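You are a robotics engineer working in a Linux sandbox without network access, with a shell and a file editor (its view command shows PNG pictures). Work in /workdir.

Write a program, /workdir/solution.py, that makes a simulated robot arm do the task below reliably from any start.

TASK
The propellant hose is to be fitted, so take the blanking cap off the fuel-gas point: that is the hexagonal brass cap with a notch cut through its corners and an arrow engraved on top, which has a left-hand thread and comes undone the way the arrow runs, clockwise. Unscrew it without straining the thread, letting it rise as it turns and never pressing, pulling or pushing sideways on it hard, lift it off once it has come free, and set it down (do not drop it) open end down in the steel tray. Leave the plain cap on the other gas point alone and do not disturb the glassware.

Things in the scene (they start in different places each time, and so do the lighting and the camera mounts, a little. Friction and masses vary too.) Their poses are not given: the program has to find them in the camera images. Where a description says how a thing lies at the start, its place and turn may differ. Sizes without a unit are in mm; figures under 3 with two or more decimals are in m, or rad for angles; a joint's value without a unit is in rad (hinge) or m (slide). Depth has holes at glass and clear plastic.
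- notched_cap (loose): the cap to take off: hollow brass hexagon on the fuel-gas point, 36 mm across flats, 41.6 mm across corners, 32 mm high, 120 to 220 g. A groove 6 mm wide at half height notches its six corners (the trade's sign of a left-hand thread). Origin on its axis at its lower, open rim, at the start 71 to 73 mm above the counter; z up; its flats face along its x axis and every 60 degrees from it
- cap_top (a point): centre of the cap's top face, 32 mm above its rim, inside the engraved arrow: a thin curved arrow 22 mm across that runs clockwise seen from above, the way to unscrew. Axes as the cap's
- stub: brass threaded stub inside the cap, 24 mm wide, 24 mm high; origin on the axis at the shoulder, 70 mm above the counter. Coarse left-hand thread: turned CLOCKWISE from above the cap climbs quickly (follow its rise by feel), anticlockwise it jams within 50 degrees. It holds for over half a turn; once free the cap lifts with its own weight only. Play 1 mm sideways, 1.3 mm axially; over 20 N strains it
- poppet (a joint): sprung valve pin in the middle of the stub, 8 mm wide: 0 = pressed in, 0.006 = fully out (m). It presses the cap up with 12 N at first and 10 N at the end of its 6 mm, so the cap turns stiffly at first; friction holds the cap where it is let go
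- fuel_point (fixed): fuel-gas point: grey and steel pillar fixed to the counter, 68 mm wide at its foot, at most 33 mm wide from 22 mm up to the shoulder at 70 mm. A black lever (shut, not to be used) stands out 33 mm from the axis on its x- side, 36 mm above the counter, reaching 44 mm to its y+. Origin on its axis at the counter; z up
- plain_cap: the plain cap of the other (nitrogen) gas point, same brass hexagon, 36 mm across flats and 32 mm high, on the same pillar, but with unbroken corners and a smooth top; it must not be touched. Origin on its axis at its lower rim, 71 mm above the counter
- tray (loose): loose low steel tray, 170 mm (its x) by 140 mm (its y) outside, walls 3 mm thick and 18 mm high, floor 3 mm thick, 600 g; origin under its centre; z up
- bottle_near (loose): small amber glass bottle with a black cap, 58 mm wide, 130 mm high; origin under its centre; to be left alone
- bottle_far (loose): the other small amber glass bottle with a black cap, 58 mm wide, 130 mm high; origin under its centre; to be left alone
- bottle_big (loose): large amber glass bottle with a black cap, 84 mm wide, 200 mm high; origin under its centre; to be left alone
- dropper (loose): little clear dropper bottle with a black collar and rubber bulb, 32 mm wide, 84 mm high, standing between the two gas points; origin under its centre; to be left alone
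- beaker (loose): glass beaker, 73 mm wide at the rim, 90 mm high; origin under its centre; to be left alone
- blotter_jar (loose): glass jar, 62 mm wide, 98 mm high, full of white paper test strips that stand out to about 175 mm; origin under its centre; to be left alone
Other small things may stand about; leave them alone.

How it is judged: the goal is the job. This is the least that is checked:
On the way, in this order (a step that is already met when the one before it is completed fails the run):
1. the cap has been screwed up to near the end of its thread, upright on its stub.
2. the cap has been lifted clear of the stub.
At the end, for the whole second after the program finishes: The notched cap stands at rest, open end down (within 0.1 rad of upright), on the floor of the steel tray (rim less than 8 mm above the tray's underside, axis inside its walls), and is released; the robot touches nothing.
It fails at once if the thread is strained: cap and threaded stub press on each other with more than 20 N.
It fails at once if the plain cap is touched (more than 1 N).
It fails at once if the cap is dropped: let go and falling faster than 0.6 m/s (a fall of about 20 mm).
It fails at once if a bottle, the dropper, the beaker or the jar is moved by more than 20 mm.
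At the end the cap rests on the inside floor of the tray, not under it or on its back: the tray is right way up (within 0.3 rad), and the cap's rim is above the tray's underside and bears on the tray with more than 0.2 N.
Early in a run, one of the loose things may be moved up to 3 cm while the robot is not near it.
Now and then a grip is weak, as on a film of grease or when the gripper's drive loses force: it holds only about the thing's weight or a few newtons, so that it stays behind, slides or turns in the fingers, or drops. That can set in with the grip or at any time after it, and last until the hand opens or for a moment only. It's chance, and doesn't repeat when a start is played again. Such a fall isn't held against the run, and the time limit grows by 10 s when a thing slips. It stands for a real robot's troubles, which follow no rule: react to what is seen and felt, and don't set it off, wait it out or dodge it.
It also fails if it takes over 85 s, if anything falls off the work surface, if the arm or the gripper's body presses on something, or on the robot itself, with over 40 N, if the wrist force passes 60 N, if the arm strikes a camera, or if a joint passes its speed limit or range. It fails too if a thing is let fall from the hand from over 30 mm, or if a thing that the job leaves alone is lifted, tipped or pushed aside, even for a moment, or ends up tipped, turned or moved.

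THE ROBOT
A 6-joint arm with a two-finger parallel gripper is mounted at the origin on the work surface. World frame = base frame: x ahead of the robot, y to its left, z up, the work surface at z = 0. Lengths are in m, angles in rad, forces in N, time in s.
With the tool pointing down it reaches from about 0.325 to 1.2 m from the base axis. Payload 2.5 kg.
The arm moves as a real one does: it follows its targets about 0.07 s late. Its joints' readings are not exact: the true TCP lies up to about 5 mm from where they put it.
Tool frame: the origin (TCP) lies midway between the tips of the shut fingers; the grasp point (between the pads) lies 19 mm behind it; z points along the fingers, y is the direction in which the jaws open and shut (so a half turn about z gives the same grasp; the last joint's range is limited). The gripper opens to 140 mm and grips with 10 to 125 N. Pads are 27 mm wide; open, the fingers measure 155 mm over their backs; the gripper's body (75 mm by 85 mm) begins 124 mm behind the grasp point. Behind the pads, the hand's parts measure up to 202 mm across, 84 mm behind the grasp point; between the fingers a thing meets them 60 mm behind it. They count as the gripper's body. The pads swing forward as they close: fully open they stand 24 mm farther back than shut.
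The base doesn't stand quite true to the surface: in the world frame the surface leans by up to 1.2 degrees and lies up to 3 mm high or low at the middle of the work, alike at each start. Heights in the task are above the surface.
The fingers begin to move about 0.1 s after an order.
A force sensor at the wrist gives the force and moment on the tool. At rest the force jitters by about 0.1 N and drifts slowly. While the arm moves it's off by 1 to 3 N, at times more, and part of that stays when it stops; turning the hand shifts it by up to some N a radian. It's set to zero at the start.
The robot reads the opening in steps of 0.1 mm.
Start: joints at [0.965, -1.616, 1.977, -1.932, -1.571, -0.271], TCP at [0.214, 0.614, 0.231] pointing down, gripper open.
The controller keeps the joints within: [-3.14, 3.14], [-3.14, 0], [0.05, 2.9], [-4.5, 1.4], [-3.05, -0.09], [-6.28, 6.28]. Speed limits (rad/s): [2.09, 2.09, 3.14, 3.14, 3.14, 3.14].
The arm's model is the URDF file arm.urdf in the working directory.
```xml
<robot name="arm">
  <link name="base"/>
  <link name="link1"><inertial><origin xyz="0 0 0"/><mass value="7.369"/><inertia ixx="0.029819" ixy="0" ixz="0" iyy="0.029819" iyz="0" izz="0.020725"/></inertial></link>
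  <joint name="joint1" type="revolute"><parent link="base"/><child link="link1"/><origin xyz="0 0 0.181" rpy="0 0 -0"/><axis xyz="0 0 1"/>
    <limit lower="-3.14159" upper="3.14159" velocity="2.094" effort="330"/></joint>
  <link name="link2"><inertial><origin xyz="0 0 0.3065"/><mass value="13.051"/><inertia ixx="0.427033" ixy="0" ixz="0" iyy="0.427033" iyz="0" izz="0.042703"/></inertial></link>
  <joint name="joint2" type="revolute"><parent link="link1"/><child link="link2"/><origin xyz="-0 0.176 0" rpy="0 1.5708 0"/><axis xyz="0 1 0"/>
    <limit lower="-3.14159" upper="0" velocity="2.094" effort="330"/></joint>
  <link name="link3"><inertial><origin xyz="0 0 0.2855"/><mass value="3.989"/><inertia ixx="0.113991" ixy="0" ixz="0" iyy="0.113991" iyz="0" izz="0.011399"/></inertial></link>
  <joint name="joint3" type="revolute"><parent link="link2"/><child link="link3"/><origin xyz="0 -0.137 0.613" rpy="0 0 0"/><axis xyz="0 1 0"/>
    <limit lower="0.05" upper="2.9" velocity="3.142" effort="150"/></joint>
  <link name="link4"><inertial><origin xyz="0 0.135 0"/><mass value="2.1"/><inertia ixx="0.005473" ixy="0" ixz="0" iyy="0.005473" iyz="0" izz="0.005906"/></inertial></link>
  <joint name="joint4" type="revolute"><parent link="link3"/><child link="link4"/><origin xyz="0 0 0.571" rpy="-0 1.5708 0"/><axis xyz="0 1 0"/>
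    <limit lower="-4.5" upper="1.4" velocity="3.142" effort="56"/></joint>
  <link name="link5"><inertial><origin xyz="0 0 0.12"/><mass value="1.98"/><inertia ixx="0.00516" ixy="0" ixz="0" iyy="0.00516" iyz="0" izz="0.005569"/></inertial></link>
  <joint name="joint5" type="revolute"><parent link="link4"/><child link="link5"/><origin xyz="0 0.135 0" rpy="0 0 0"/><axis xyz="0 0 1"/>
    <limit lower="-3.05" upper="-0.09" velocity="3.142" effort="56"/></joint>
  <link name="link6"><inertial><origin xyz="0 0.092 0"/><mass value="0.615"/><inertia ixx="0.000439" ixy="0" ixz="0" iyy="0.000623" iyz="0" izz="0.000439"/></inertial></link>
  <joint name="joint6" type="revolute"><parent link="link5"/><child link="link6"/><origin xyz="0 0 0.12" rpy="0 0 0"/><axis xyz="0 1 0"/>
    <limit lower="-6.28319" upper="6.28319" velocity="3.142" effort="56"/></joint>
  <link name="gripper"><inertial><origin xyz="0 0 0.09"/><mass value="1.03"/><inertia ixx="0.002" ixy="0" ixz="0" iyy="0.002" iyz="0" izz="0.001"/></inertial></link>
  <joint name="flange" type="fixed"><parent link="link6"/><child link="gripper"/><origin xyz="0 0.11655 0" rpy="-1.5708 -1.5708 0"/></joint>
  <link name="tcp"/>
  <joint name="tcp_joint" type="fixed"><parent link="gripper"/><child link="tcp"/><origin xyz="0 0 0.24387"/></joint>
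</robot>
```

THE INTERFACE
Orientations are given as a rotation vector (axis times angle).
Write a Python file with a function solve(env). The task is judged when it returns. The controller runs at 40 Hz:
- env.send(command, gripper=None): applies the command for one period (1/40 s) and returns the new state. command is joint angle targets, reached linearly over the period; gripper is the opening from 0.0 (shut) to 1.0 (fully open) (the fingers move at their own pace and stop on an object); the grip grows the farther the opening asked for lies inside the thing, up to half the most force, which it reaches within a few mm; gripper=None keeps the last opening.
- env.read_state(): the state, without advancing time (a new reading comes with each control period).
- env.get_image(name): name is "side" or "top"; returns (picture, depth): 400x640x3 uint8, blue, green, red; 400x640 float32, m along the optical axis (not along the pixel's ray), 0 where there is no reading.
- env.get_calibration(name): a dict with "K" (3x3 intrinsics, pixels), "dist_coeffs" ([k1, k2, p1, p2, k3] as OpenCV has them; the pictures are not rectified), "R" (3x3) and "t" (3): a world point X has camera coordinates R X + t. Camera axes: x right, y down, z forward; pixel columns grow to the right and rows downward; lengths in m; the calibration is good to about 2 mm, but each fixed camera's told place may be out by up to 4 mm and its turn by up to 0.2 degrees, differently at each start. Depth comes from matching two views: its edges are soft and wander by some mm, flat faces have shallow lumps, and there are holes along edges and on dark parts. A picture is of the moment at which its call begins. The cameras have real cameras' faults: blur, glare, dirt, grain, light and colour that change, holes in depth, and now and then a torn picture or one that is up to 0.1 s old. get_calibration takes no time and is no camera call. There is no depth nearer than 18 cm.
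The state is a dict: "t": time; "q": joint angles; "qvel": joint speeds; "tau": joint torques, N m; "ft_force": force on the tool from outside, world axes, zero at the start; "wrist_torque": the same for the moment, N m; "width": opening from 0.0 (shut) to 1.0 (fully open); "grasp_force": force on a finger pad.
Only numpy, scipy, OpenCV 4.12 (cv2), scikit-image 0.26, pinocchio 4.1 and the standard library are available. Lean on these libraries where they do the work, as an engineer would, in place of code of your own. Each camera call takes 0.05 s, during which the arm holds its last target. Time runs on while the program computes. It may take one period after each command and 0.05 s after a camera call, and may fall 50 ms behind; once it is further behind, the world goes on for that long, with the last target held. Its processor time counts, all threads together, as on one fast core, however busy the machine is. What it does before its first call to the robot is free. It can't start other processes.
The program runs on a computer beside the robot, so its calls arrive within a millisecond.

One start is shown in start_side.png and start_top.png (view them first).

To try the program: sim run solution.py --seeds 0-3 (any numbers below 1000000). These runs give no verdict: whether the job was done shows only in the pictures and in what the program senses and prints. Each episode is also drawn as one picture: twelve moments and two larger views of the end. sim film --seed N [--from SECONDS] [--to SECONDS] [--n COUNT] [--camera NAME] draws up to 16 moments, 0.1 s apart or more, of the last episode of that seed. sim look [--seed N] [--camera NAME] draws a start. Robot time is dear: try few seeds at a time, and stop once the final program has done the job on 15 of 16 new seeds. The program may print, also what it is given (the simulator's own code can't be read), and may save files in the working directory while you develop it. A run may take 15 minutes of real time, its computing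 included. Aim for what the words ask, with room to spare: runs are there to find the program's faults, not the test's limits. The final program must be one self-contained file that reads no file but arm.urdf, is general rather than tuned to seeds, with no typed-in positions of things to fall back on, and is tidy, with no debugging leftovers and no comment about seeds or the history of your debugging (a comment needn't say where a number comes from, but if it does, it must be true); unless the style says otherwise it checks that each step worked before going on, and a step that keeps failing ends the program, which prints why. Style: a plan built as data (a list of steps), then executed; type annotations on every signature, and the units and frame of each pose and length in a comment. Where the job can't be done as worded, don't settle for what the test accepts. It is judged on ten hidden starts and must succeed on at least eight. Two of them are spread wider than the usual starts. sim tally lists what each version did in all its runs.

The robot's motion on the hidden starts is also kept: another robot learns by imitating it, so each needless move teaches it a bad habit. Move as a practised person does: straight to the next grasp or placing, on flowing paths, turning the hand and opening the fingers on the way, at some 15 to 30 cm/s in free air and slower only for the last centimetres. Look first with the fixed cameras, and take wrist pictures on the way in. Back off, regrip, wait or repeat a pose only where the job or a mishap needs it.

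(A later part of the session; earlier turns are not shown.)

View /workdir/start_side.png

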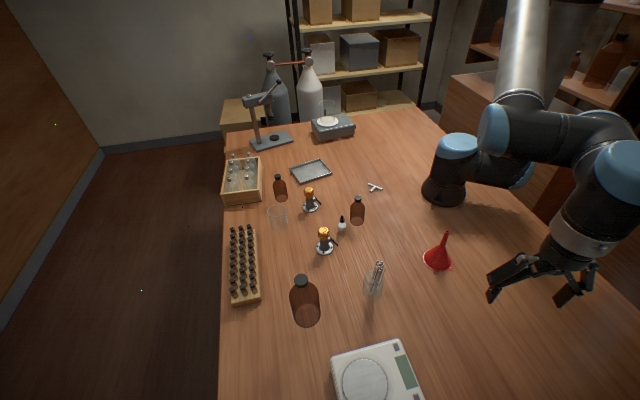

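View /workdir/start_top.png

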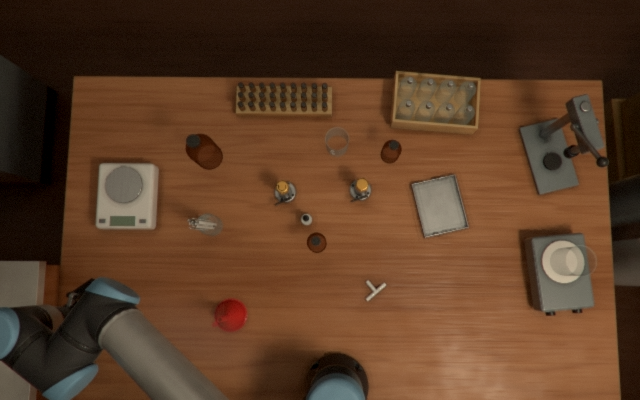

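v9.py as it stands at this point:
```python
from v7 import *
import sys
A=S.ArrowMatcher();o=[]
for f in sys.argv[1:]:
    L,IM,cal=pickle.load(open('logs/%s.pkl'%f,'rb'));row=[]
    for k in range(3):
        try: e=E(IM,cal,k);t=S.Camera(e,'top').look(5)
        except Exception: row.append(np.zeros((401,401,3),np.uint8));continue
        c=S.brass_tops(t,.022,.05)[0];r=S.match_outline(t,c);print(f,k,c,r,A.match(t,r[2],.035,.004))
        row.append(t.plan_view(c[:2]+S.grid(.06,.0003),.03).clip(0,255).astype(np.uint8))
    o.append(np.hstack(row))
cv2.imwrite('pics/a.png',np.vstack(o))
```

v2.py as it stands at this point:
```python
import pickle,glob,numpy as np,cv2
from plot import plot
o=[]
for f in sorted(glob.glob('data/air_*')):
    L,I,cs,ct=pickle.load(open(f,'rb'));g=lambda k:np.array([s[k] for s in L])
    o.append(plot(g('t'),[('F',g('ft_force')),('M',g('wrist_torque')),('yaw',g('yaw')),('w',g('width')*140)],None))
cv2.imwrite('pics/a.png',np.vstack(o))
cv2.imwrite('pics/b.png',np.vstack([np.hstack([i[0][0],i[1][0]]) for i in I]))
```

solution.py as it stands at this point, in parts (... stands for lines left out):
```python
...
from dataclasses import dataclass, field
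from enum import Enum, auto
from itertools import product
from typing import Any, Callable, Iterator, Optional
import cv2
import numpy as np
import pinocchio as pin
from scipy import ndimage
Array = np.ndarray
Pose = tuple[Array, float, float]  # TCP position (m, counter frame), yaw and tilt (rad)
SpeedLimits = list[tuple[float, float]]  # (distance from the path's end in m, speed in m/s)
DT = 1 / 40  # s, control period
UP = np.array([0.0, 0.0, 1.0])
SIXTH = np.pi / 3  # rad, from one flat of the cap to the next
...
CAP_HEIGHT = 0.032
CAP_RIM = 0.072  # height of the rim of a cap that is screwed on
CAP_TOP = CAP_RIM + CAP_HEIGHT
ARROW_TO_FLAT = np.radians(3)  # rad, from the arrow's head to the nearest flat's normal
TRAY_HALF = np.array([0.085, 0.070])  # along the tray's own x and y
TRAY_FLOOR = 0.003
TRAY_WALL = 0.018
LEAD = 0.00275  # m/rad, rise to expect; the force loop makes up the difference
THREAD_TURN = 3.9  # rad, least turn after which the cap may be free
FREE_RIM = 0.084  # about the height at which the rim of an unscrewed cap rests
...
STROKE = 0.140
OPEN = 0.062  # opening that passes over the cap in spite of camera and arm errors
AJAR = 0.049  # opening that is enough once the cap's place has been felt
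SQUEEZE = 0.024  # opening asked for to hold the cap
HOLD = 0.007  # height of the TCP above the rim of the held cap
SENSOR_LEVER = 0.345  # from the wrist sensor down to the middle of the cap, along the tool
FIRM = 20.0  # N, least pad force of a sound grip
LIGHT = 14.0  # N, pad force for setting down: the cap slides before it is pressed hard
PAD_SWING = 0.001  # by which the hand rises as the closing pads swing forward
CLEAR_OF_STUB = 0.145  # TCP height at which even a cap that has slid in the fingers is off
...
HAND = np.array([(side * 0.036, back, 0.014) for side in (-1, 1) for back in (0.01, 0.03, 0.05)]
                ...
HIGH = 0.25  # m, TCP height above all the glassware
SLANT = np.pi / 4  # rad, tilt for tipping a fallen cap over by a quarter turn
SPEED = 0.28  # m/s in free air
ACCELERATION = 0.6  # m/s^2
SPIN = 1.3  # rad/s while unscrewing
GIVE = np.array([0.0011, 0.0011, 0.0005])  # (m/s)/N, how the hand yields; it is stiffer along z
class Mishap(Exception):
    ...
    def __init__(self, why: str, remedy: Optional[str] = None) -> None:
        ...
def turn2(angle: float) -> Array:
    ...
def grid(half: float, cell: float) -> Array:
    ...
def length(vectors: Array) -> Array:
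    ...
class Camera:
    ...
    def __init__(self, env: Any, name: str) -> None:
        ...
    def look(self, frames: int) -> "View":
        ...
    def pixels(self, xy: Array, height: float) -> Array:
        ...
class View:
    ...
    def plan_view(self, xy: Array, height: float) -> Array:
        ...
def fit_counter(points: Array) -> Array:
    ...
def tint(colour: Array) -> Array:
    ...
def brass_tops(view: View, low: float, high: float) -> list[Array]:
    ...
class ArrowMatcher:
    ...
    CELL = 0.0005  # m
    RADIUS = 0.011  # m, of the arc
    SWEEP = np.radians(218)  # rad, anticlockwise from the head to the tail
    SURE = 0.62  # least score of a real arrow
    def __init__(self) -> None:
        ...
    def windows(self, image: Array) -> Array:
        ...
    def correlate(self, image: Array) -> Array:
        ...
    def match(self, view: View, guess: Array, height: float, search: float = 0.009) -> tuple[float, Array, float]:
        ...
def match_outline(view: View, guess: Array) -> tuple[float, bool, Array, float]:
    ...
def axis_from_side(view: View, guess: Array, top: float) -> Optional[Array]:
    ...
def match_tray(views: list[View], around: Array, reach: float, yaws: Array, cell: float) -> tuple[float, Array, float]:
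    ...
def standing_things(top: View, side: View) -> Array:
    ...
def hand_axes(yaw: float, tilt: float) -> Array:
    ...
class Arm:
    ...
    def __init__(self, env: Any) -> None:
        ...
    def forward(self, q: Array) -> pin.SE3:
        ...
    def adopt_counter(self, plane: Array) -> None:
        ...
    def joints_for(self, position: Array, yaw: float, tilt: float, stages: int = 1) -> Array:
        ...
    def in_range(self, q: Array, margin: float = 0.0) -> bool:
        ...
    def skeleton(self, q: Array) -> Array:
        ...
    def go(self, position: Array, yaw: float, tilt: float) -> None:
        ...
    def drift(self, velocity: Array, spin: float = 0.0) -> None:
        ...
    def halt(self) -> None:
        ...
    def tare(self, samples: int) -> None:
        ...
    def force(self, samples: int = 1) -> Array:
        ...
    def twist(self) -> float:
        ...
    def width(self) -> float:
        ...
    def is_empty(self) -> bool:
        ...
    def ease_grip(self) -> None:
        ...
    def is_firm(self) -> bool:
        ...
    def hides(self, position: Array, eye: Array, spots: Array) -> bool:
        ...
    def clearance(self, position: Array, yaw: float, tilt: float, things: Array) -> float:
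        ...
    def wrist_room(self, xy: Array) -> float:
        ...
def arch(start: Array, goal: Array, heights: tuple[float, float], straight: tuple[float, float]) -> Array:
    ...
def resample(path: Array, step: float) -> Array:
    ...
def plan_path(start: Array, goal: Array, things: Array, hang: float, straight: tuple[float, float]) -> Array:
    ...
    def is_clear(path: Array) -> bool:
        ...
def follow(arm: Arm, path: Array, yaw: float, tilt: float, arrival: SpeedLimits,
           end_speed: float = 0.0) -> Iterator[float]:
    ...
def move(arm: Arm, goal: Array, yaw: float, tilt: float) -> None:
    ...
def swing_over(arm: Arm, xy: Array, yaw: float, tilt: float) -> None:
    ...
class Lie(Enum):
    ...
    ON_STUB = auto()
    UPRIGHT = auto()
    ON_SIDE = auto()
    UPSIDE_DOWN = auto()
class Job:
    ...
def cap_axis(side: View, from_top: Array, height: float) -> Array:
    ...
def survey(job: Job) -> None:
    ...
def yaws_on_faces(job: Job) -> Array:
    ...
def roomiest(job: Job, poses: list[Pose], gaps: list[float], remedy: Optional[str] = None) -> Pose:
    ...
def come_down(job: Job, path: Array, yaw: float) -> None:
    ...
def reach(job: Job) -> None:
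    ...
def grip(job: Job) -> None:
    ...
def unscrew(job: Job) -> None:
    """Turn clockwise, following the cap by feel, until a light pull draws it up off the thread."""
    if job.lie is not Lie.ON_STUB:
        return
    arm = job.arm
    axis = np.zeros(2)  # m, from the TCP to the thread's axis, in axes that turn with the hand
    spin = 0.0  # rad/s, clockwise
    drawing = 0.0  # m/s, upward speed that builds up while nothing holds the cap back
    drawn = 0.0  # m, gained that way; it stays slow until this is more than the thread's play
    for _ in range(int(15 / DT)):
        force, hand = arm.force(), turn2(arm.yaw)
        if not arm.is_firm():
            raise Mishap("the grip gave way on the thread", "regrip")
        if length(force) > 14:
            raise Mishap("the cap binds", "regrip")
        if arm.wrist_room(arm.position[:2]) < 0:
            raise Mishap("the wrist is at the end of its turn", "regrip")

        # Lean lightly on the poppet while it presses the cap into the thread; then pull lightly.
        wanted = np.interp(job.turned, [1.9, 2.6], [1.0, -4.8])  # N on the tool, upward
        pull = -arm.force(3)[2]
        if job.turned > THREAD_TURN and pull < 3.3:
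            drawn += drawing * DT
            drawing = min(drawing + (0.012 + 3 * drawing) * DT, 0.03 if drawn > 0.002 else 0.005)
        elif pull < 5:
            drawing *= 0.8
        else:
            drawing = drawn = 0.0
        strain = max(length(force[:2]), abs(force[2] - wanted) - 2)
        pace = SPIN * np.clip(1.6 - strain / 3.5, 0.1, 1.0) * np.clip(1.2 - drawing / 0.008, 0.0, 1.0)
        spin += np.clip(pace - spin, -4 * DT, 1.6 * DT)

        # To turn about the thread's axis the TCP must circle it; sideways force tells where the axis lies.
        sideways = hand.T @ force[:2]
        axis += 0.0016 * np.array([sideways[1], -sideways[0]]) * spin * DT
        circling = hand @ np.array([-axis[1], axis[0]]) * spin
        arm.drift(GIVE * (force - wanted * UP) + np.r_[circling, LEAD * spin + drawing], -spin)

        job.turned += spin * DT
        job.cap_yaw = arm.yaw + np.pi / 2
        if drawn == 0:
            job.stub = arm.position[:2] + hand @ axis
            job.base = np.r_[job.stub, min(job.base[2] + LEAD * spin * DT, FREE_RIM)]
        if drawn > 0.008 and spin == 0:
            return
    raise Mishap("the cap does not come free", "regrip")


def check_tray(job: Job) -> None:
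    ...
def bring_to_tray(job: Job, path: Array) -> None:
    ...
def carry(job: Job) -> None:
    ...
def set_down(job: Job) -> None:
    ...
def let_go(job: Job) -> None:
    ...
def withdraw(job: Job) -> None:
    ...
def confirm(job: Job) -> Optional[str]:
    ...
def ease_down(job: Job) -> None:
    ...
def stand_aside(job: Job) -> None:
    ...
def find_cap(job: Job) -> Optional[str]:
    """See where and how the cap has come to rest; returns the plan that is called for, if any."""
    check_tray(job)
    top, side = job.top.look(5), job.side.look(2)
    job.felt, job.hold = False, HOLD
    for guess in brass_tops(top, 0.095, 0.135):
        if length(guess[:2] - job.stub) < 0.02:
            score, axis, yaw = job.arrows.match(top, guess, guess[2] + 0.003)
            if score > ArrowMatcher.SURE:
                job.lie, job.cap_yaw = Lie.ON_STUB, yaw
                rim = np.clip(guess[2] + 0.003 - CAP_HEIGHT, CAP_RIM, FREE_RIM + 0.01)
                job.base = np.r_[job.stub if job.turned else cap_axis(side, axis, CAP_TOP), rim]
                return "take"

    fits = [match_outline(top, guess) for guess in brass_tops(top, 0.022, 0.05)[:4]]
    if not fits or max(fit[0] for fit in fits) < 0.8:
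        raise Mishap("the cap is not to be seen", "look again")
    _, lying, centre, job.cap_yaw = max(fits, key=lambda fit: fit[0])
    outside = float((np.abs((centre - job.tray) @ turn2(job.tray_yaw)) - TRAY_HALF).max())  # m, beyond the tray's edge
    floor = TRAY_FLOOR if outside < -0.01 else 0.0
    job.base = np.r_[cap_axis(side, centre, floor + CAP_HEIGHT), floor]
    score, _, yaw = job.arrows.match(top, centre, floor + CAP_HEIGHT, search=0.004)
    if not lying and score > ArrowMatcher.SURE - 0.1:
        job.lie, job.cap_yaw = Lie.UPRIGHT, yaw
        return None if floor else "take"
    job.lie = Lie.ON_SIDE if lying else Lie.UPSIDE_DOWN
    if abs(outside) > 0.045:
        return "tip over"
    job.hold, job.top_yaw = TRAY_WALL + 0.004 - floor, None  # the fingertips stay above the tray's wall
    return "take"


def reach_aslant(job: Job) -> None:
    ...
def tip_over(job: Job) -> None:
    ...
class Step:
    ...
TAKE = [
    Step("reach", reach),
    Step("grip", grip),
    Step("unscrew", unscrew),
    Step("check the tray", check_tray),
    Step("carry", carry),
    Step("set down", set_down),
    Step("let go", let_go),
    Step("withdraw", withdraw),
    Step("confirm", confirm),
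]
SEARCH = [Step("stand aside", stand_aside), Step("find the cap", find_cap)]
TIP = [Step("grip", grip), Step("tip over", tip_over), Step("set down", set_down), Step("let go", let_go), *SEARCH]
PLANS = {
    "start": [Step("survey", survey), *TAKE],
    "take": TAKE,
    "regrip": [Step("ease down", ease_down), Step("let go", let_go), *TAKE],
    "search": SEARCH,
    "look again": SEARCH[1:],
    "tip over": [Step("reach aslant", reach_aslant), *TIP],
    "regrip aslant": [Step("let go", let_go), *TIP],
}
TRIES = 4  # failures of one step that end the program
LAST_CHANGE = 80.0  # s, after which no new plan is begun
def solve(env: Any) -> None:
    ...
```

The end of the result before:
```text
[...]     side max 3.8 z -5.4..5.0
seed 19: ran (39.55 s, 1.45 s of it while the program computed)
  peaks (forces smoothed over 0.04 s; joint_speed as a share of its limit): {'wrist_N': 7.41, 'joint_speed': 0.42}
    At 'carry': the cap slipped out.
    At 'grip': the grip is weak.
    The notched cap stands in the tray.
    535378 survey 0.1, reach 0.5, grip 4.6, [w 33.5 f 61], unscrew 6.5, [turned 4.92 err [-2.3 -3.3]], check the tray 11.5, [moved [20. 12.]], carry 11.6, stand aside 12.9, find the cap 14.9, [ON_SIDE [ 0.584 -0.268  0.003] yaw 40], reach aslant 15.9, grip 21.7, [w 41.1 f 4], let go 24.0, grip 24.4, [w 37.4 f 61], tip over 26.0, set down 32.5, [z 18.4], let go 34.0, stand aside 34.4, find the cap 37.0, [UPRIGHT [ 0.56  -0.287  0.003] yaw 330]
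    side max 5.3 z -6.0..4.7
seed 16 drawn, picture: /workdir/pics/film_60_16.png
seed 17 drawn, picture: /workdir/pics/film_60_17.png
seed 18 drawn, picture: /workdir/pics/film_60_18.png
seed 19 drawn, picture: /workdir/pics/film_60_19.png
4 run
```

```bash
cd /workdir; python3 - <<'E'
s=open('solution.py').read()
def rep(a,b,n=1):
    global s
    assert s.count(a)==n,(s.count(a),a);s=s.replace(a,b)
rep('ArrowMatcher.SURE - 0.1','ArrowMatcher.SURE - 0.05')
rep('[1.9, 2.6], [1.0, -4.8])','[1.7, 2.6], [3.0, -4.8])')
open('solution.py','w').write(s)
import cv2,numpy as np
cv2.imwrite('pics/b.png',np.hstack([cv2.resize(cv2.imread('pics/film_60_%d.png'%i)[820:980,320:480],None,fx=2.6,fy=2.6,interpolation=2) for i in (16,17,18,19)]))
E
python3 v9.py 514275 505235 | tr -d '\n' | sed 's/) *\([0-9]\{6\} \)/)\n\1/g'; echo; awk 'length>120{print FILENAME": "FNR}' solution.py; sed -n 1,75p solution.py; sed -n '/^class Lie/,$p' solution.py
```

View /workdir/pics/b.png

```text
514275 0 [ 0.52586347 -0.25236601  0.03401486] (0.960405170917511, True, array([ 0.52386347, -0.25336601]), 4.276056667386108) (0.2881022095680237, array([ 0.52236347, -0.25436601]), 5.916666164260778)
514275 1 [ 0.57554424 -0.21633437  0.03350035] (0.956580400466919, True, array([ 0.57354424, -0.21733437]), 1.1344640137963142) (0.28581470251083374, array([ 0.56954424, -0.21533437]), 2.617993877991494)
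514275 2 [ 0.56992269 -0.2118839   0.03186994] (0.9746645092964172, False, array([ 0.56792269, -0.2128839 ]), 0.3490658503988659) (0.31639182567596436, array([ 0.57092269, -0.2123839 ]), 0.15707963267948966)
505235 0 [ 0.3523874  -0.14728332  0.03610937] (0.814738929271698, True, array([ 0.3483874 , -0.14528332]), 3.490658503988659) (0.18226726353168488, array([ 0.3493874 , -0.14528332]), 5.235987755982989)
505235 1 [ 0.41331035 -0.16670071  0.03206939] (0.9824705719947815, False, array([ 0.41331035, -0.16770071]), 0.7853981633974483) (0.4628364145755768, array([ 0.41381035, -0.16670071]), 0.3141592653589793)
505235 2 [ 0.42163786 -0.17074224  0.03295309] (0.958274245262146, True, array([ 0.42163786, -0.17274224]), 4.71238898038469) (0.3239111602306366, array([ 0.41963786, -0.17224224]), 6.283185307179586)
solution.py: 883
solution.py: 897
"""Unscrew the notched cap from the fuel-gas point and stand it in the steel tray.

Units: m, rad, N, N m, s. Positions are in the counter frame unless a comment says otherwise:
x and y as in the world (base) frame, z the height above the counter, whose plane is fitted to
the depth images. Yaws turn about the counter's normal, anticlockwise seen from above, from +x.
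The hand's yaw is that of its x axis; its tilt swings the fingers from straight down towards that yaw.

The job is a list of steps (PLANS, at the end). A step that finds it hasn't worked raises a Mishap
that names the plan to go on with.
"""
from dataclasses import dataclass, field
from enum import Enum, auto
from itertools import product
from typing import Any, Callable, Iterator, Optional

import cv2
import numpy as np
import pinocchio as pin
from scipy import ndimage

Array = np.ndarray
Pose = tuple[Array, float, float]  # TCP position (m, counter frame), yaw and tilt (rad)
SpeedLimits = list[tuple[float, float]]  # (distance from the path's end in m, speed in m/s)

DT = 1 / 40  # s, control period
UP = np.array([0.0, 0.0, 1.0])
SIXTH = np.pi / 3  # rad, from one flat of the cap to the next

# Things; lengths in m, heights above the counter.
CAP_HEIGHT = 0.032
CAP_RIM = 0.072  # height of the rim of a cap that is screwed on
CAP_TOP = CAP_RIM + CAP_HEIGHT
ARROW_TO_FLAT = np.radians(3)  # rad, from the arrow's head to the nearest flat's normal
TRAY_HALF = np.array([0.085, 0.070])  # along the tray's own x and y
TRAY_FLOOR = 0.003
TRAY_WALL = 0.018
LEAD = 0.00275  # m/rad, rise to expect; the force loop makes up the difference
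THREAD_TURN = 3.9  # rad, least turn after which the cap may be free
FREE_RIM = 0.084  # about the height at which the rim of an unscrewed cap rests

# Hand; lengths in m.
STROKE = 0.140
OPEN = 0.062  # opening that passes over the cap in spite of camera and arm errors
AJAR = 0.049  # opening that is enough once the cap's place has been felt
SQUEEZE = 0.024  # opening asked for to hold the cap
HOLD = 0.007  # height of the TCP above the rim of the held cap
SENSOR_LEVER = 0.345  # from the wrist sensor down to the middle of the cap, along the tool
FIRM = 20.0  # N, least pad force of a sound grip
LIGHT = 14.0  # N, pad force for setting down: the cap slides before it is pressed hard
PAD_SWING = 0.001  # by which the hand rises as the closing pads swing forward
CLEAR_OF_STUB = 0.145  # TCP height at which even a cap that has slid in the fingers is off

# The hand as spheres: (offset along the jaws' travel, distance behind the TCP, radius), m.
HAND = np.array([(side * 0.036, back, 0.014) for side in (-1, 1) for back in (0.01, 0.03, 0.05)]
                + [(side * 0.045, back, 0.025) for side in (-1, 1) for back in (0.08, 0.11, 0.14)]
                + [(0.0, back, 0.055) for back in (0.18, 0.23, 0.28, 0.33)])

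# Motion.
HIGH = 0.25  # m, TCP height above all the glassware
SLANT = np.pi / 4  # rad, tilt for tipping a fallen cap over by a quarter turn
SPEED = 0.28  # m/s in free air
ACCELERATION = 0.6  # m/s^2
SPIN = 1.3  # rad/s while unscrewing
GIVE = np.array([0.0011, 0.0011, 0.0005])  # (m/s)/N, how the hand yields; it is stiffer along z


class Mishap(Exception):
    """A step did not work. `remedy` names the plan to go on with, if there is one."""

    def __init__(self, why: str, remedy: Optional[str] = None) -> None:
        super().__init__(why)
        self.remedy = remedy


def turn2(angle: float) -> Array:
class Lie(Enum):
    """How the notched cap is placed."""
    ON_STUB = auto()
    UPRIGHT = auto()
    ON_SIDE = auto()
    UPSIDE_DOWN = auto()


@dataclass
class Job:
    """The robot and what it knows of the scene; positions in m, counter frame."""
    arm: Arm
    top: Camera
    side: Camera
    arrows: ArrowMatcher
    lie: Lie = Lie.ON_STUB
    base: Array = field(default_factory=lambda: np.zeros(3))  # under the cap's middle, level with its underside
    cap_yaw: float = 0.0  # rad, of a flat's normal; of the way to its top if it lies on its side
    top_yaw: Optional[float] = None  # rad, the way to its top, if the robot itself laid it on its side
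    hold: float = HOLD  # m, height above `base` at which the TCP takes the cap
    felt: bool = False  # whether `base` is known by touch, not just by sight
    turned: float = 0.0  # rad, how far the cap has been unscrewed
    stub: Array = field(default_factory=lambda: np.zeros(2))  # xy
    tray: Array = field(default_factory=lambda: np.zeros(2))  # xy of its centre
    tray_yaw: float = 0.0  # rad
    things: Array = field(default_factory=lambda: np.zeros((0, 3)))  # tops of obstacles


def cap_axis(side: View, from_top: Array, height: float) -> Array:
    """Both cameras' estimate of the axis (xy, m) of a cap whose top is at `height` (m)."""
    from_side = axis_from_side(side, from_top, height)
    return from_top if from_side is None else (from_top + from_side) / 2


def survey(job: Job) -> None:
    """Find the counter, the cap with the arrow, the tray and the obstacles."""
    top, side = job.top.look(5), job.side.look(2)
    job.arm.adopt_counter((job.top.plane + job.side.plane) / 2)
    guesses = [centre[:2] for centre in brass_tops(top, 0.090, 0.115)[:3]]
    caps = [job.arrows.match(top, guess, CAP_TOP) for guess in guesses]
    if not any(score > ArrowMatcher.SURE + 0.05 for score, _, _ in caps):  # depth may have misled: search wider
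        guesses += [centre[:2] for centre in brass_tops(side, 0.085, 0.115)[:3]]
        caps += [job.arrows.match(top, guess + offset, CAP_TOP)
                 for guess in guesses for offset in product((-0.008, 0.008), repeat=2)]
    if not caps:
        raise Mishap("no cap is to be seen", "start")
    score, axis, job.cap_yaw = max(caps, key=lambda cap: cap[0])
    rival = max((other for other, place, _ in caps if length(place - axis) > 0.04), default=0.0)
    if score < ArrowMatcher.SURE or score - rival < 0.06:
        raise Mishap("neither cap shows the arrow clearly", "start")
    job.stub = cap_axis(side, axis, CAP_TOP)
    job.base = np.r_[job.stub, CAP_RIM]

    _, rough, yaw = match_tray([top, side], np.array([0.55, 0.0]), 0.6, np.radians(np.arange(0, 180, 15)), 0.008)
    yaws = yaw + np.radians(np.arange(-10, 11, 5))
    score, job.tray, job.tray_yaw = match_tray([top, side], rough, 0.016, yaws, 0.004)
    if score < 0.45:
        raise Mishap("the tray is not to be seen", "start")
    job.things = standing_things(top, side)


def yaws_on_faces(job: Job) -> Array:
    """Yaws of the hand (rad), nearest first, that put the pads on two flats, or on the ends of a lying cap."""
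    period = np.pi if job.lie is Lie.ON_SIDE else SIXTH
    turns = (job.cap_yaw + np.pi / 2 - job.arm.yaw) % period + period * np.arange(-3, 6)
    return job.arm.yaw + turns[np.argsort(np.abs(turns))]


def roomiest(job: Job, poses: list[Pose], gaps: list[float], remedy: Optional[str] = None) -> Pose:
    """Of poses listed best first, with their `gaps` (m) to the things, the first with room to spare."""
    walls = grid(0.09, 0.005).reshape(-1, 2)
    walls = walls[np.abs((np.abs(walls) - TRAY_HALF).max(1)) < 0.002] @ turn2(job.tray_yaw).T + job.tray
    walls = np.c_[walls, np.full(len(walls), TRAY_WALL)]
    if max(gaps) < 0.008:
        raise Mishap("there is no room for the hand by the fallen cap", remedy)
    merits = [min(gap, 0.025) + min(job.arm.clearance(*pose, walls), 0.0) / 2 - 0.0005 * rank if gap >= 0.008 else -1.0
              for rank, (pose, gap) in enumerate(zip(poses, gaps))]
    return poses[int(np.argmax(merits))]


def come_down(job: Job, path: Array, yaw: float) -> None:
    """Follow a path (m, counter frame) that ends with the fingers round the cap, feeling for contact."""
    arm = job.arm
    last_stretch = 0.05 if job.lie is Lie.ON_STUB else 0.02  # m/s
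    for left in follow(arm, path, yaw, arm.tilt, [(0.0, 0.8 * last_stretch), (0.025, last_stretch), (0.10, SPEED)]):
        if left > 0.04:
            arm.tare(8)
        elif arm.force(2)[2] > 5:
            for _ in range(4):
                arm.drift(0.025 * UP)
            if job.lie is Lie.ON_STUB or left > 0.012:
                raise Mishap("a finger came down on something", "search")
            return  # on the tray's wall or the counter, but low enough to grip


def reach(job: Job) -> None:
    """Bring the open fingers down round the cap."""
    arm = job.arm
    goal = job.base + job.hold * UP
    yaws = yaws_on_faces(job)
    if job.lie is Lie.ON_STUB:
        yaw = yaws[arm.wrist_room(goal[:2]) + yaws - arm.yaw > max(2.0, 5.8 - job.turned)][0]
    else:
        poses = [(goal, yaw, 0.0) for yaw in yaws if abs(yaw - arm.yaw) < np.pi]
        _, yaw, _ = roomiest(job, poses, [arm.clearance(*pose, job.things) for pose in poses])
    if job.felt:
        path = np.array([arm.position, goal + 0.0005 * UP, goal])
    else:
        arm.opening = OPEN
        path = plan_path(arm.position, goal, job.things, 0.0, (0.0, job.base[2] + CAP_HEIGHT + 0.012))
    come_down(job, path, float(yaw))


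def grip(job: Job) -> None:
    """Close on the cap, letting it draw the hand on to its axis and square with its flats."""
    arm = job.arm
    for _ in range(7):  # the arm comes to rest while the fingers close in
        arm.opening = max(0.044 if job.felt else 0.055, arm.opening - 0.001)
        arm.drift(np.zeros(3))
    arm.tare(3)
    for _ in range(int(6 / DT)):
        force = arm.force()
        twist = arm.twist() if job.lie is Lie.ON_STUB else 0.0
        jaw = hand_axes(arm.yaw, arm.tilt)[:, 1]
        across = float(force @ jaw)
        pinched = arm.state["grasp_force"] > abs(across) + 4
        closing = 0.016 * np.clip(1.5 - max(length(force) / 5, abs(twist) / 0.25), 0.1, 1.0)  # m/s
        velocity = GIVE * force
        if abs(across) > 0.7 and not pinched:  # one pad touches: keep it still as the other comes in
            velocity += 0.35 * closing * np.sign(across) * jaw
        arm.opening = SQUEEZE if arm.state["grasp_force"] > 45 else max(SQUEEZE, arm.opening - closing * DT)
        arm.drift(velocity, 1.5 * (twist - np.clip(twist, -0.1, 0.1)))
        if arm.opening == SQUEEZE:
            break
    for _ in range(4):  # the fingers follow their orders a little late
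        arm.drift(GIVE * arm.force())
    if arm.is_empty() or arm.width() > 0.044:
        raise Mishap("the fingers did not close on the cap", "search")
    if arm.tilt == 0:
        job.base[:2], job.cap_yaw, job.felt = arm.position[:2], arm.yaw + np.pi / 2, True
    if not arm.is_firm():
        raise Mishap("the grip is weak", "regrip" if arm.tilt == 0 else "regrip aslant")


def unscrew(job: Job) -> None:
    """Turn clockwise, following the cap by feel, until a light pull draws it up off the thread."""
    if job.lie is not Lie.ON_STUB:
        return
    arm = job.arm
    axis = np.zeros(2)  # m, from the TCP to the thread's axis, in axes that turn with the hand
    spin = 0.0  # rad/s, clockwise
    drawing = 0.0  # m/s, upward speed that builds up while nothing holds the cap back
    drawn = 0.0  # m, gained that way; it stays slow until this is more than the thread's play
    for _ in range(int(15 / DT)):
        force, hand = arm.force(), turn2(arm.yaw)
        if not arm.is_firm():
            raise Mishap("the grip gave way on the thread", "regrip")
        if length(force) > 14:
            raise Mishap("the cap binds", "regrip")
        if arm.wrist_room(arm.position[:2]) < 0:
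            raise Mishap("the wrist is at the end of its turn", "regrip")

        # Lean lightly on the poppet while it presses the cap into the thread; then pull lightly.
        wanted = np.interp(job.turned, [1.7, 2.6], [3.0, -4.8])  # N on the tool, upward
        pull = -arm.force(3)[2]
        if job.turned > THREAD_TURN and pull < 3.3:
            drawn += drawing * DT
            drawing = min(drawing + (0.012 + 3 * drawing) * DT, 0.03 if drawn > 0.002 else 0.005)
        elif pull < 5:
            drawing *= 0.8
        else:
            drawing = drawn = 0.0
        strain = max(length(force[:2]), abs(force[2] - wanted) - 2)
        pace = SPIN * np.clip(1.6 - strain / 3.5, 0.1, 1.0) * np.clip(1.2 - drawing / 0.008, 0.0, 1.0)
        spin += np.clip(pace - spin, -4 * DT, 1.6 * DT)

        # To turn about the thread's axis the TCP must circle it; sideways force tells where the axis lies.
        sideways = hand.T @ force[:2]
        axis += 0.0016 * np.array([sideways[1], -sideways[0]]) * spin * DT
        circling = hand @ np.array([-axis[1], axis[0]]) * spin
        arm.drift(GIVE * (force - wanted * UP) + np.r_[circling, LEAD * spin + drawing], -spin)

        job.turned += spin * DT
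        job.cap_yaw = arm.yaw + np.pi / 2
        if drawn == 0:
            job.stub = arm.position[:2] + hand @ axis
            job.base = np.r_[job.stub, min(job.base[2] + LEAD * spin * DT, FREE_RIM)]
        if drawn > 0.008 and spin == 0:
            return
    raise Mishap("the cap does not come free", "regrip")


def check_tray(job: Job) -> None:
    """Look at the tray again, as it may have been moved. If it is hidden, keep the last estimate."""
    views = [job.top.look(1), job.side.look(1)]
    score, centre, yaw = match_tray(views, job.tray, 0.04, job.tray_yaw + np.radians([-10, 0, 10]), 0.004)
    if score > 0.3:
        job.tray, job.tray_yaw = centre, yaw


def bring_to_tray(job: Job, path: Array) -> None:
    """Take the held cap along a path (m, counter frame) that ends just above the tray's floor."""
    arm = job.arm
    for left in follow(arm, path, arm.yaw, arm.tilt, [(0.0, 0.02), (0.025, 0.05), (0.11, SPEED)], end_speed=0.008):
        lifting = arm.velocity[2] > 0 and length((arm.position - path[0])[:2]) < 0.002
        if lifting and arm.position[2] < job.base[2] + 0.042 and not arm.is_firm():
            raise Mishap("the grip gave way at the lift", "regrip")
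        if lifting and arm.force(2)[2] < -9:
            raise Mishap("the cap is still caught", "regrip")
        if arm.is_empty():
            raise Mishap("the cap slipped out", "search")
        if not lifting and arm.state["grasp_force"] > 0.5:
            job.base = arm.position - job.hold * UP
        if not lifting and left < 0.10:
            arm.ease_grip()
        if 0.024 < left < 0.04 and not lifting:
            arm.tare(6)
        elif left <= 0.024 and arm.force()[2] > 3.5:
            break


def carry(job: Job) -> None:
    """Lift the cap straight up until it is clear, and take it over to the tray."""
    clear = CLEAR_OF_STUB if job.lie is Lie.ON_STUB else 0.07
    goal = np.r_[job.tray, TRAY_FLOOR + job.hold + PAD_SWING + 0.003]
    bring_to_tray(job, plan_path(job.arm.position, goal, job.things, CAP_HEIGHT - HOLD, (clear, 0.055)))


def set_down(job: Job) -> None:
    """Lower the cap until the tray's floor bears it."""
    arm = job.arm
    while arm.force()[2] < 2.5:
        if arm.is_empty():
            raise Mishap("the cap slipped out", "search")
        if arm.position[2] < 0:
            raise Mishap("the tray's floor was not felt", "search")
        arm.ease_grip()
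        arm.drift(-0.008 * UP)
    job.base = arm.position - (job.hold + PAD_SWING) * UP


def let_go(job: Job) -> None:
    """Open the fingers, easing any force as they part."""
    arm = job.arm
    wide = OPEN if arm.tilt else AJAR
    for _ in range(int(1.5 / DT)):
        arm.opening = min(wide, max(arm.opening, arm.width() - 0.002) + 0.06 * DT)
        arm.drift(GIVE * np.clip(arm.force() - 1.5 * UP * (arm.state["grasp_force"] > 3), -10, 10))
        if arm.width() > wide - 0.003 and arm.state["grasp_force"] < 2:
            return
    raise Mishap("the fingers do not open")


def withdraw(job: Job) -> None:
    """Raise the hand straight up off the cap."""
    move(job.arm, job.arm.position + 0.08 * UP, job.arm.yaw, job.arm.tilt)


def confirm(job: Job) -> Optional[str]:
    """The cap must have touched down at the floor's height, and brass must be seen standing there."""
    if job.lie in (Lie.ON_SIDE, Lie.UPSIDE_DOWN):
        return "search"  # it was only moved to where there is room to tip it over
    if abs(job.base[2] - TRAY_FLOOR) > 0.006:
        raise Mishap("the cap touched down at an odd height", "search")
    for camera in (job.side, job.top):
        view = camera.look(1)
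        there = (length(view.points[..., :2] - job.base[:2]) < 0.03) & (np.abs(view.points[..., 2] - 0.03) < 0.015)
        shares = tint(view.colour[there])
        if np.sum(shares[:, 1] - shares[:, 0] > 0.06) > 8:
            return None
    raise Mishap("the cap can't be seen where it was set down", "search")


def ease_down(job: Job) -> None:
    """If the cap is still in the fingers above where it was taken from, lower it before they open."""
    arm = job.arm
    while (arm.position[2] > job.base[2] + job.hold + 0.002 and arm.state["grasp_force"] > 0.5
           and arm.force(2)[2] < 1.5):
        arm.drift(GIVE * arm.force() - 0.007 * UP)


def stand_aside(job: Job) -> None:
    """Take the hand to the nearest place from which the arm hides neither the lost cap nor the tray."""
    arm = job.arm
    if not arm.is_empty() and arm.state["grasp_force"] > 1:
        let_go(job)
    places = [xy for xy in arm.position[:2] + grid(0.8, 0.05).reshape(-1, 2)
              if 0.42 < length(xy) < 0.75 and abs(np.arctan2(xy[1], xy[0])) < 1.0 and abs(xy[1]) < 0.5]
    for xy in sorted(places, key=lambda xy: length(xy - arm.position[:2])):
        if not arm.hides(np.r_[xy, HIGH], job.top.place, np.array([job.base[:2], job.tray])):
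            swing_over(arm, xy, arm.yaw + max(0.0, 1.0 - arm.wrist_room(xy)), 0.0)
            return
    raise Mishap("the arm can't get out of the camera's way")


def find_cap(job: Job) -> Optional[str]:
    """See where and how the cap has come to rest; returns the plan that is called for, if any."""
    check_tray(job)
    top, side = job.top.look(5), job.side.look(2)
    job.felt, job.hold = False, HOLD
    for guess in brass_tops(top, 0.095, 0.135):
        if length(guess[:2] - job.stub) < 0.02:
            score, axis, yaw = job.arrows.match(top, guess, guess[2] + 0.003)
            if score > ArrowMatcher.SURE:
                job.lie, job.cap_yaw = Lie.ON_STUB, yaw
                rim = np.clip(guess[2] + 0.003 - CAP_HEIGHT, CAP_RIM, FREE_RIM + 0.01)
                job.base = np.r_[job.stub if job.turned else cap_axis(side, axis, CAP_TOP), rim]
                return "take"

    fits = [match_outline(top, guess) for guess in brass_tops(top, 0.022, 0.05)[:4]]
    if not fits or max(fit[0] for fit in fits) < 0.8:
        raise Mishap("the cap is not to be seen", "look again")
    _, lying, centre, job.cap_yaw = max(fits, key=lambda fit: fit[0])
    outside = float((np.abs((centre - job.tray) @ turn2(job.tray_yaw)) - TRAY_HALF).max())  # m, beyond the tray's edge
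    floor = TRAY_FLOOR if outside < -0.01 else 0.0
    job.base = np.r_[cap_axis(side, centre, floor + CAP_HEIGHT), floor]
    score, _, yaw = job.arrows.match(top, centre, floor + CAP_HEIGHT, search=0.004)
    if not lying and score > ArrowMatcher.SURE - 0.05:
        job.lie, job.cap_yaw = Lie.UPRIGHT, yaw
        return None if floor else "take"
    job.lie = Lie.ON_SIDE if lying else Lie.UPSIDE_DOWN
    if abs(outside) > 0.045:
        return "tip over"
    job.hold, job.top_yaw = TRAY_WALL + 0.004 - floor, None  # the fingertips stay above the tray's wall
    return "take"


def reach_aslant(job: Job) -> None:
    """Come down round a toppled cap with the hand leaning over the end that is to come uppermost."""
    arm = job.arm
    if job.lie is Lie.UPSIDE_DOWN:
        attitudes = list(product(yaws_on_faces(job)[:4], (SLANT, -SLANT)))
    else:
        known = job.top_yaw is not None
        top_yaw = job.cap_yaw + (np.pi if known and np.cos(job.cap_yaw - job.top_yaw) < 0 else 0.0)
        yaws = arm.yaw + (top_yaw - arm.yaw) % np.pi - np.array([0.0, np.pi])
        attitudes = [(yaw, -SLANT * np.sign(np.cos(yaw - top_yaw))) for yaw in sorted(yaws, key=lambda yaw: abs(yaw - arm.yaw))]
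        if not known:
            attitudes += [(yaw, -tilt) for yaw, tilt in attitudes]
    poses = [(job.base + 0.017 * UP + 0.003 * hand_axes(yaw, tilt)[:, 2], yaw, tilt) for yaw, tilt in attitudes]
    goal, yaw, tilt = roomiest(job, poses, [arm.clearance(*pose, job.things) for pose in poses], "take")
    arm.opening = OPEN
    swing_over(arm, goal[:2], yaw, tilt)
    come_down(job, np.array([arm.position, goal]), yaw)


def tip_over(job: Job) -> None:
    """Lean the hand the other way, which gives the cap a quarter turn, and lower it over the tray."""
    arm = job.arm
    goal, tilt = np.r_[job.tray, 0.03], -arm.tilt
    poses = [(goal - 0.012 * UP, arm.yaw + turn, tilt) for turn in sorted(np.radians(np.arange(-180, 180, 20)), key=abs)]
    gaps = [arm.clearance(*pose, job.things) for pose in poses]
    if job.lie is Lie.UPSIDE_DOWN:  # it will lie on its side, to be taken from the opposite direction
        gaps = [min(gap, arm.clearance(place, yaw, -tilt, job.things)) for gap, (place, yaw, _) in zip(gaps, poses)]
    _, yaw, _ = roomiest(job, poses, gaps)
    job.top_yaw = None
    swing_over(arm, job.tray, yaw, tilt)
    bring_to_tray(job, np.array([arm.position, goal]))
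    if job.lie is Lie.UPSIDE_DOWN:
        job.top_yaw = yaw if tilt > 0 else yaw + np.pi


# ---------------------------------------------------------------------------------------------
# The plans
# ---------------------------------------------------------------------------------------------

@dataclass(frozen=True)
class Step:
    name: str
    run: Callable[[Job], Optional[str]]  # may return the name of a plan to change to


TAKE = [
    Step("reach", reach),
    Step("grip", grip),
    Step("unscrew", unscrew),
    Step("check the tray", check_tray),
    Step("carry", carry),
    Step("set down", set_down),
    Step("let go", let_go),
    Step("withdraw", withdraw),
    Step("confirm", confirm),
]
SEARCH = [Step("stand aside", stand_aside), Step("find the cap", find_cap)]
TIP = [Step("grip", grip), Step("tip over", tip_over), Step("set down", set_down), Step("let go", let_go), *SEARCH]
PLANS = {
    "start": [Step("survey", survey), *TAKE],
    "take": TAKE,
    "regrip": [Step("ease down", ease_down), Step("let go", let_go), *TAKE],
    "search": SEARCH,
    "look again": SEARCH[1:],
    "tip over": [Step("reach aslant", reach_aslant), *TIP],
    "regrip aslant": [Step("let go", let_go), *TIP],
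}
TRIES = 4  # failures of one step that end the program
LAST_CHANGE = 80.0  # s, after which no new plan is begun


def solve(env: Any) -> None:
    cv2.setNumThreads(1)
    arrows = ArrowMatcher()
    top, side = Camera(env, "top"), Camera(env, "side")
    job = Job(Arm(env), top, side, arrows)
    plan, failures = list(PLANS["start"]), []
    while plan:
        step = plan.pop(0)
        try:
            change = step.run(job)
        except Mishap as mishap:
            job.arm.halt()
            failures.append(step.name)
            if mishap.remedy is None or failures.count(step.name) >= TRIES:
                print(f"Giving up at '{step.name}': {mishap}.")
                return
            print(f"At '{step.name}': {mishap}.")
            change = mishap.remedy
        if change is not None:
            if env.read_state()["t"] > LAST_CHANGE:
                print(f"Giving up: no time is left for '{change}'.")
                return
            print(f"Going on with '{change}'.")
            plan = list(PLANS[change])
    print("The notched cap stands in the tray.")
```

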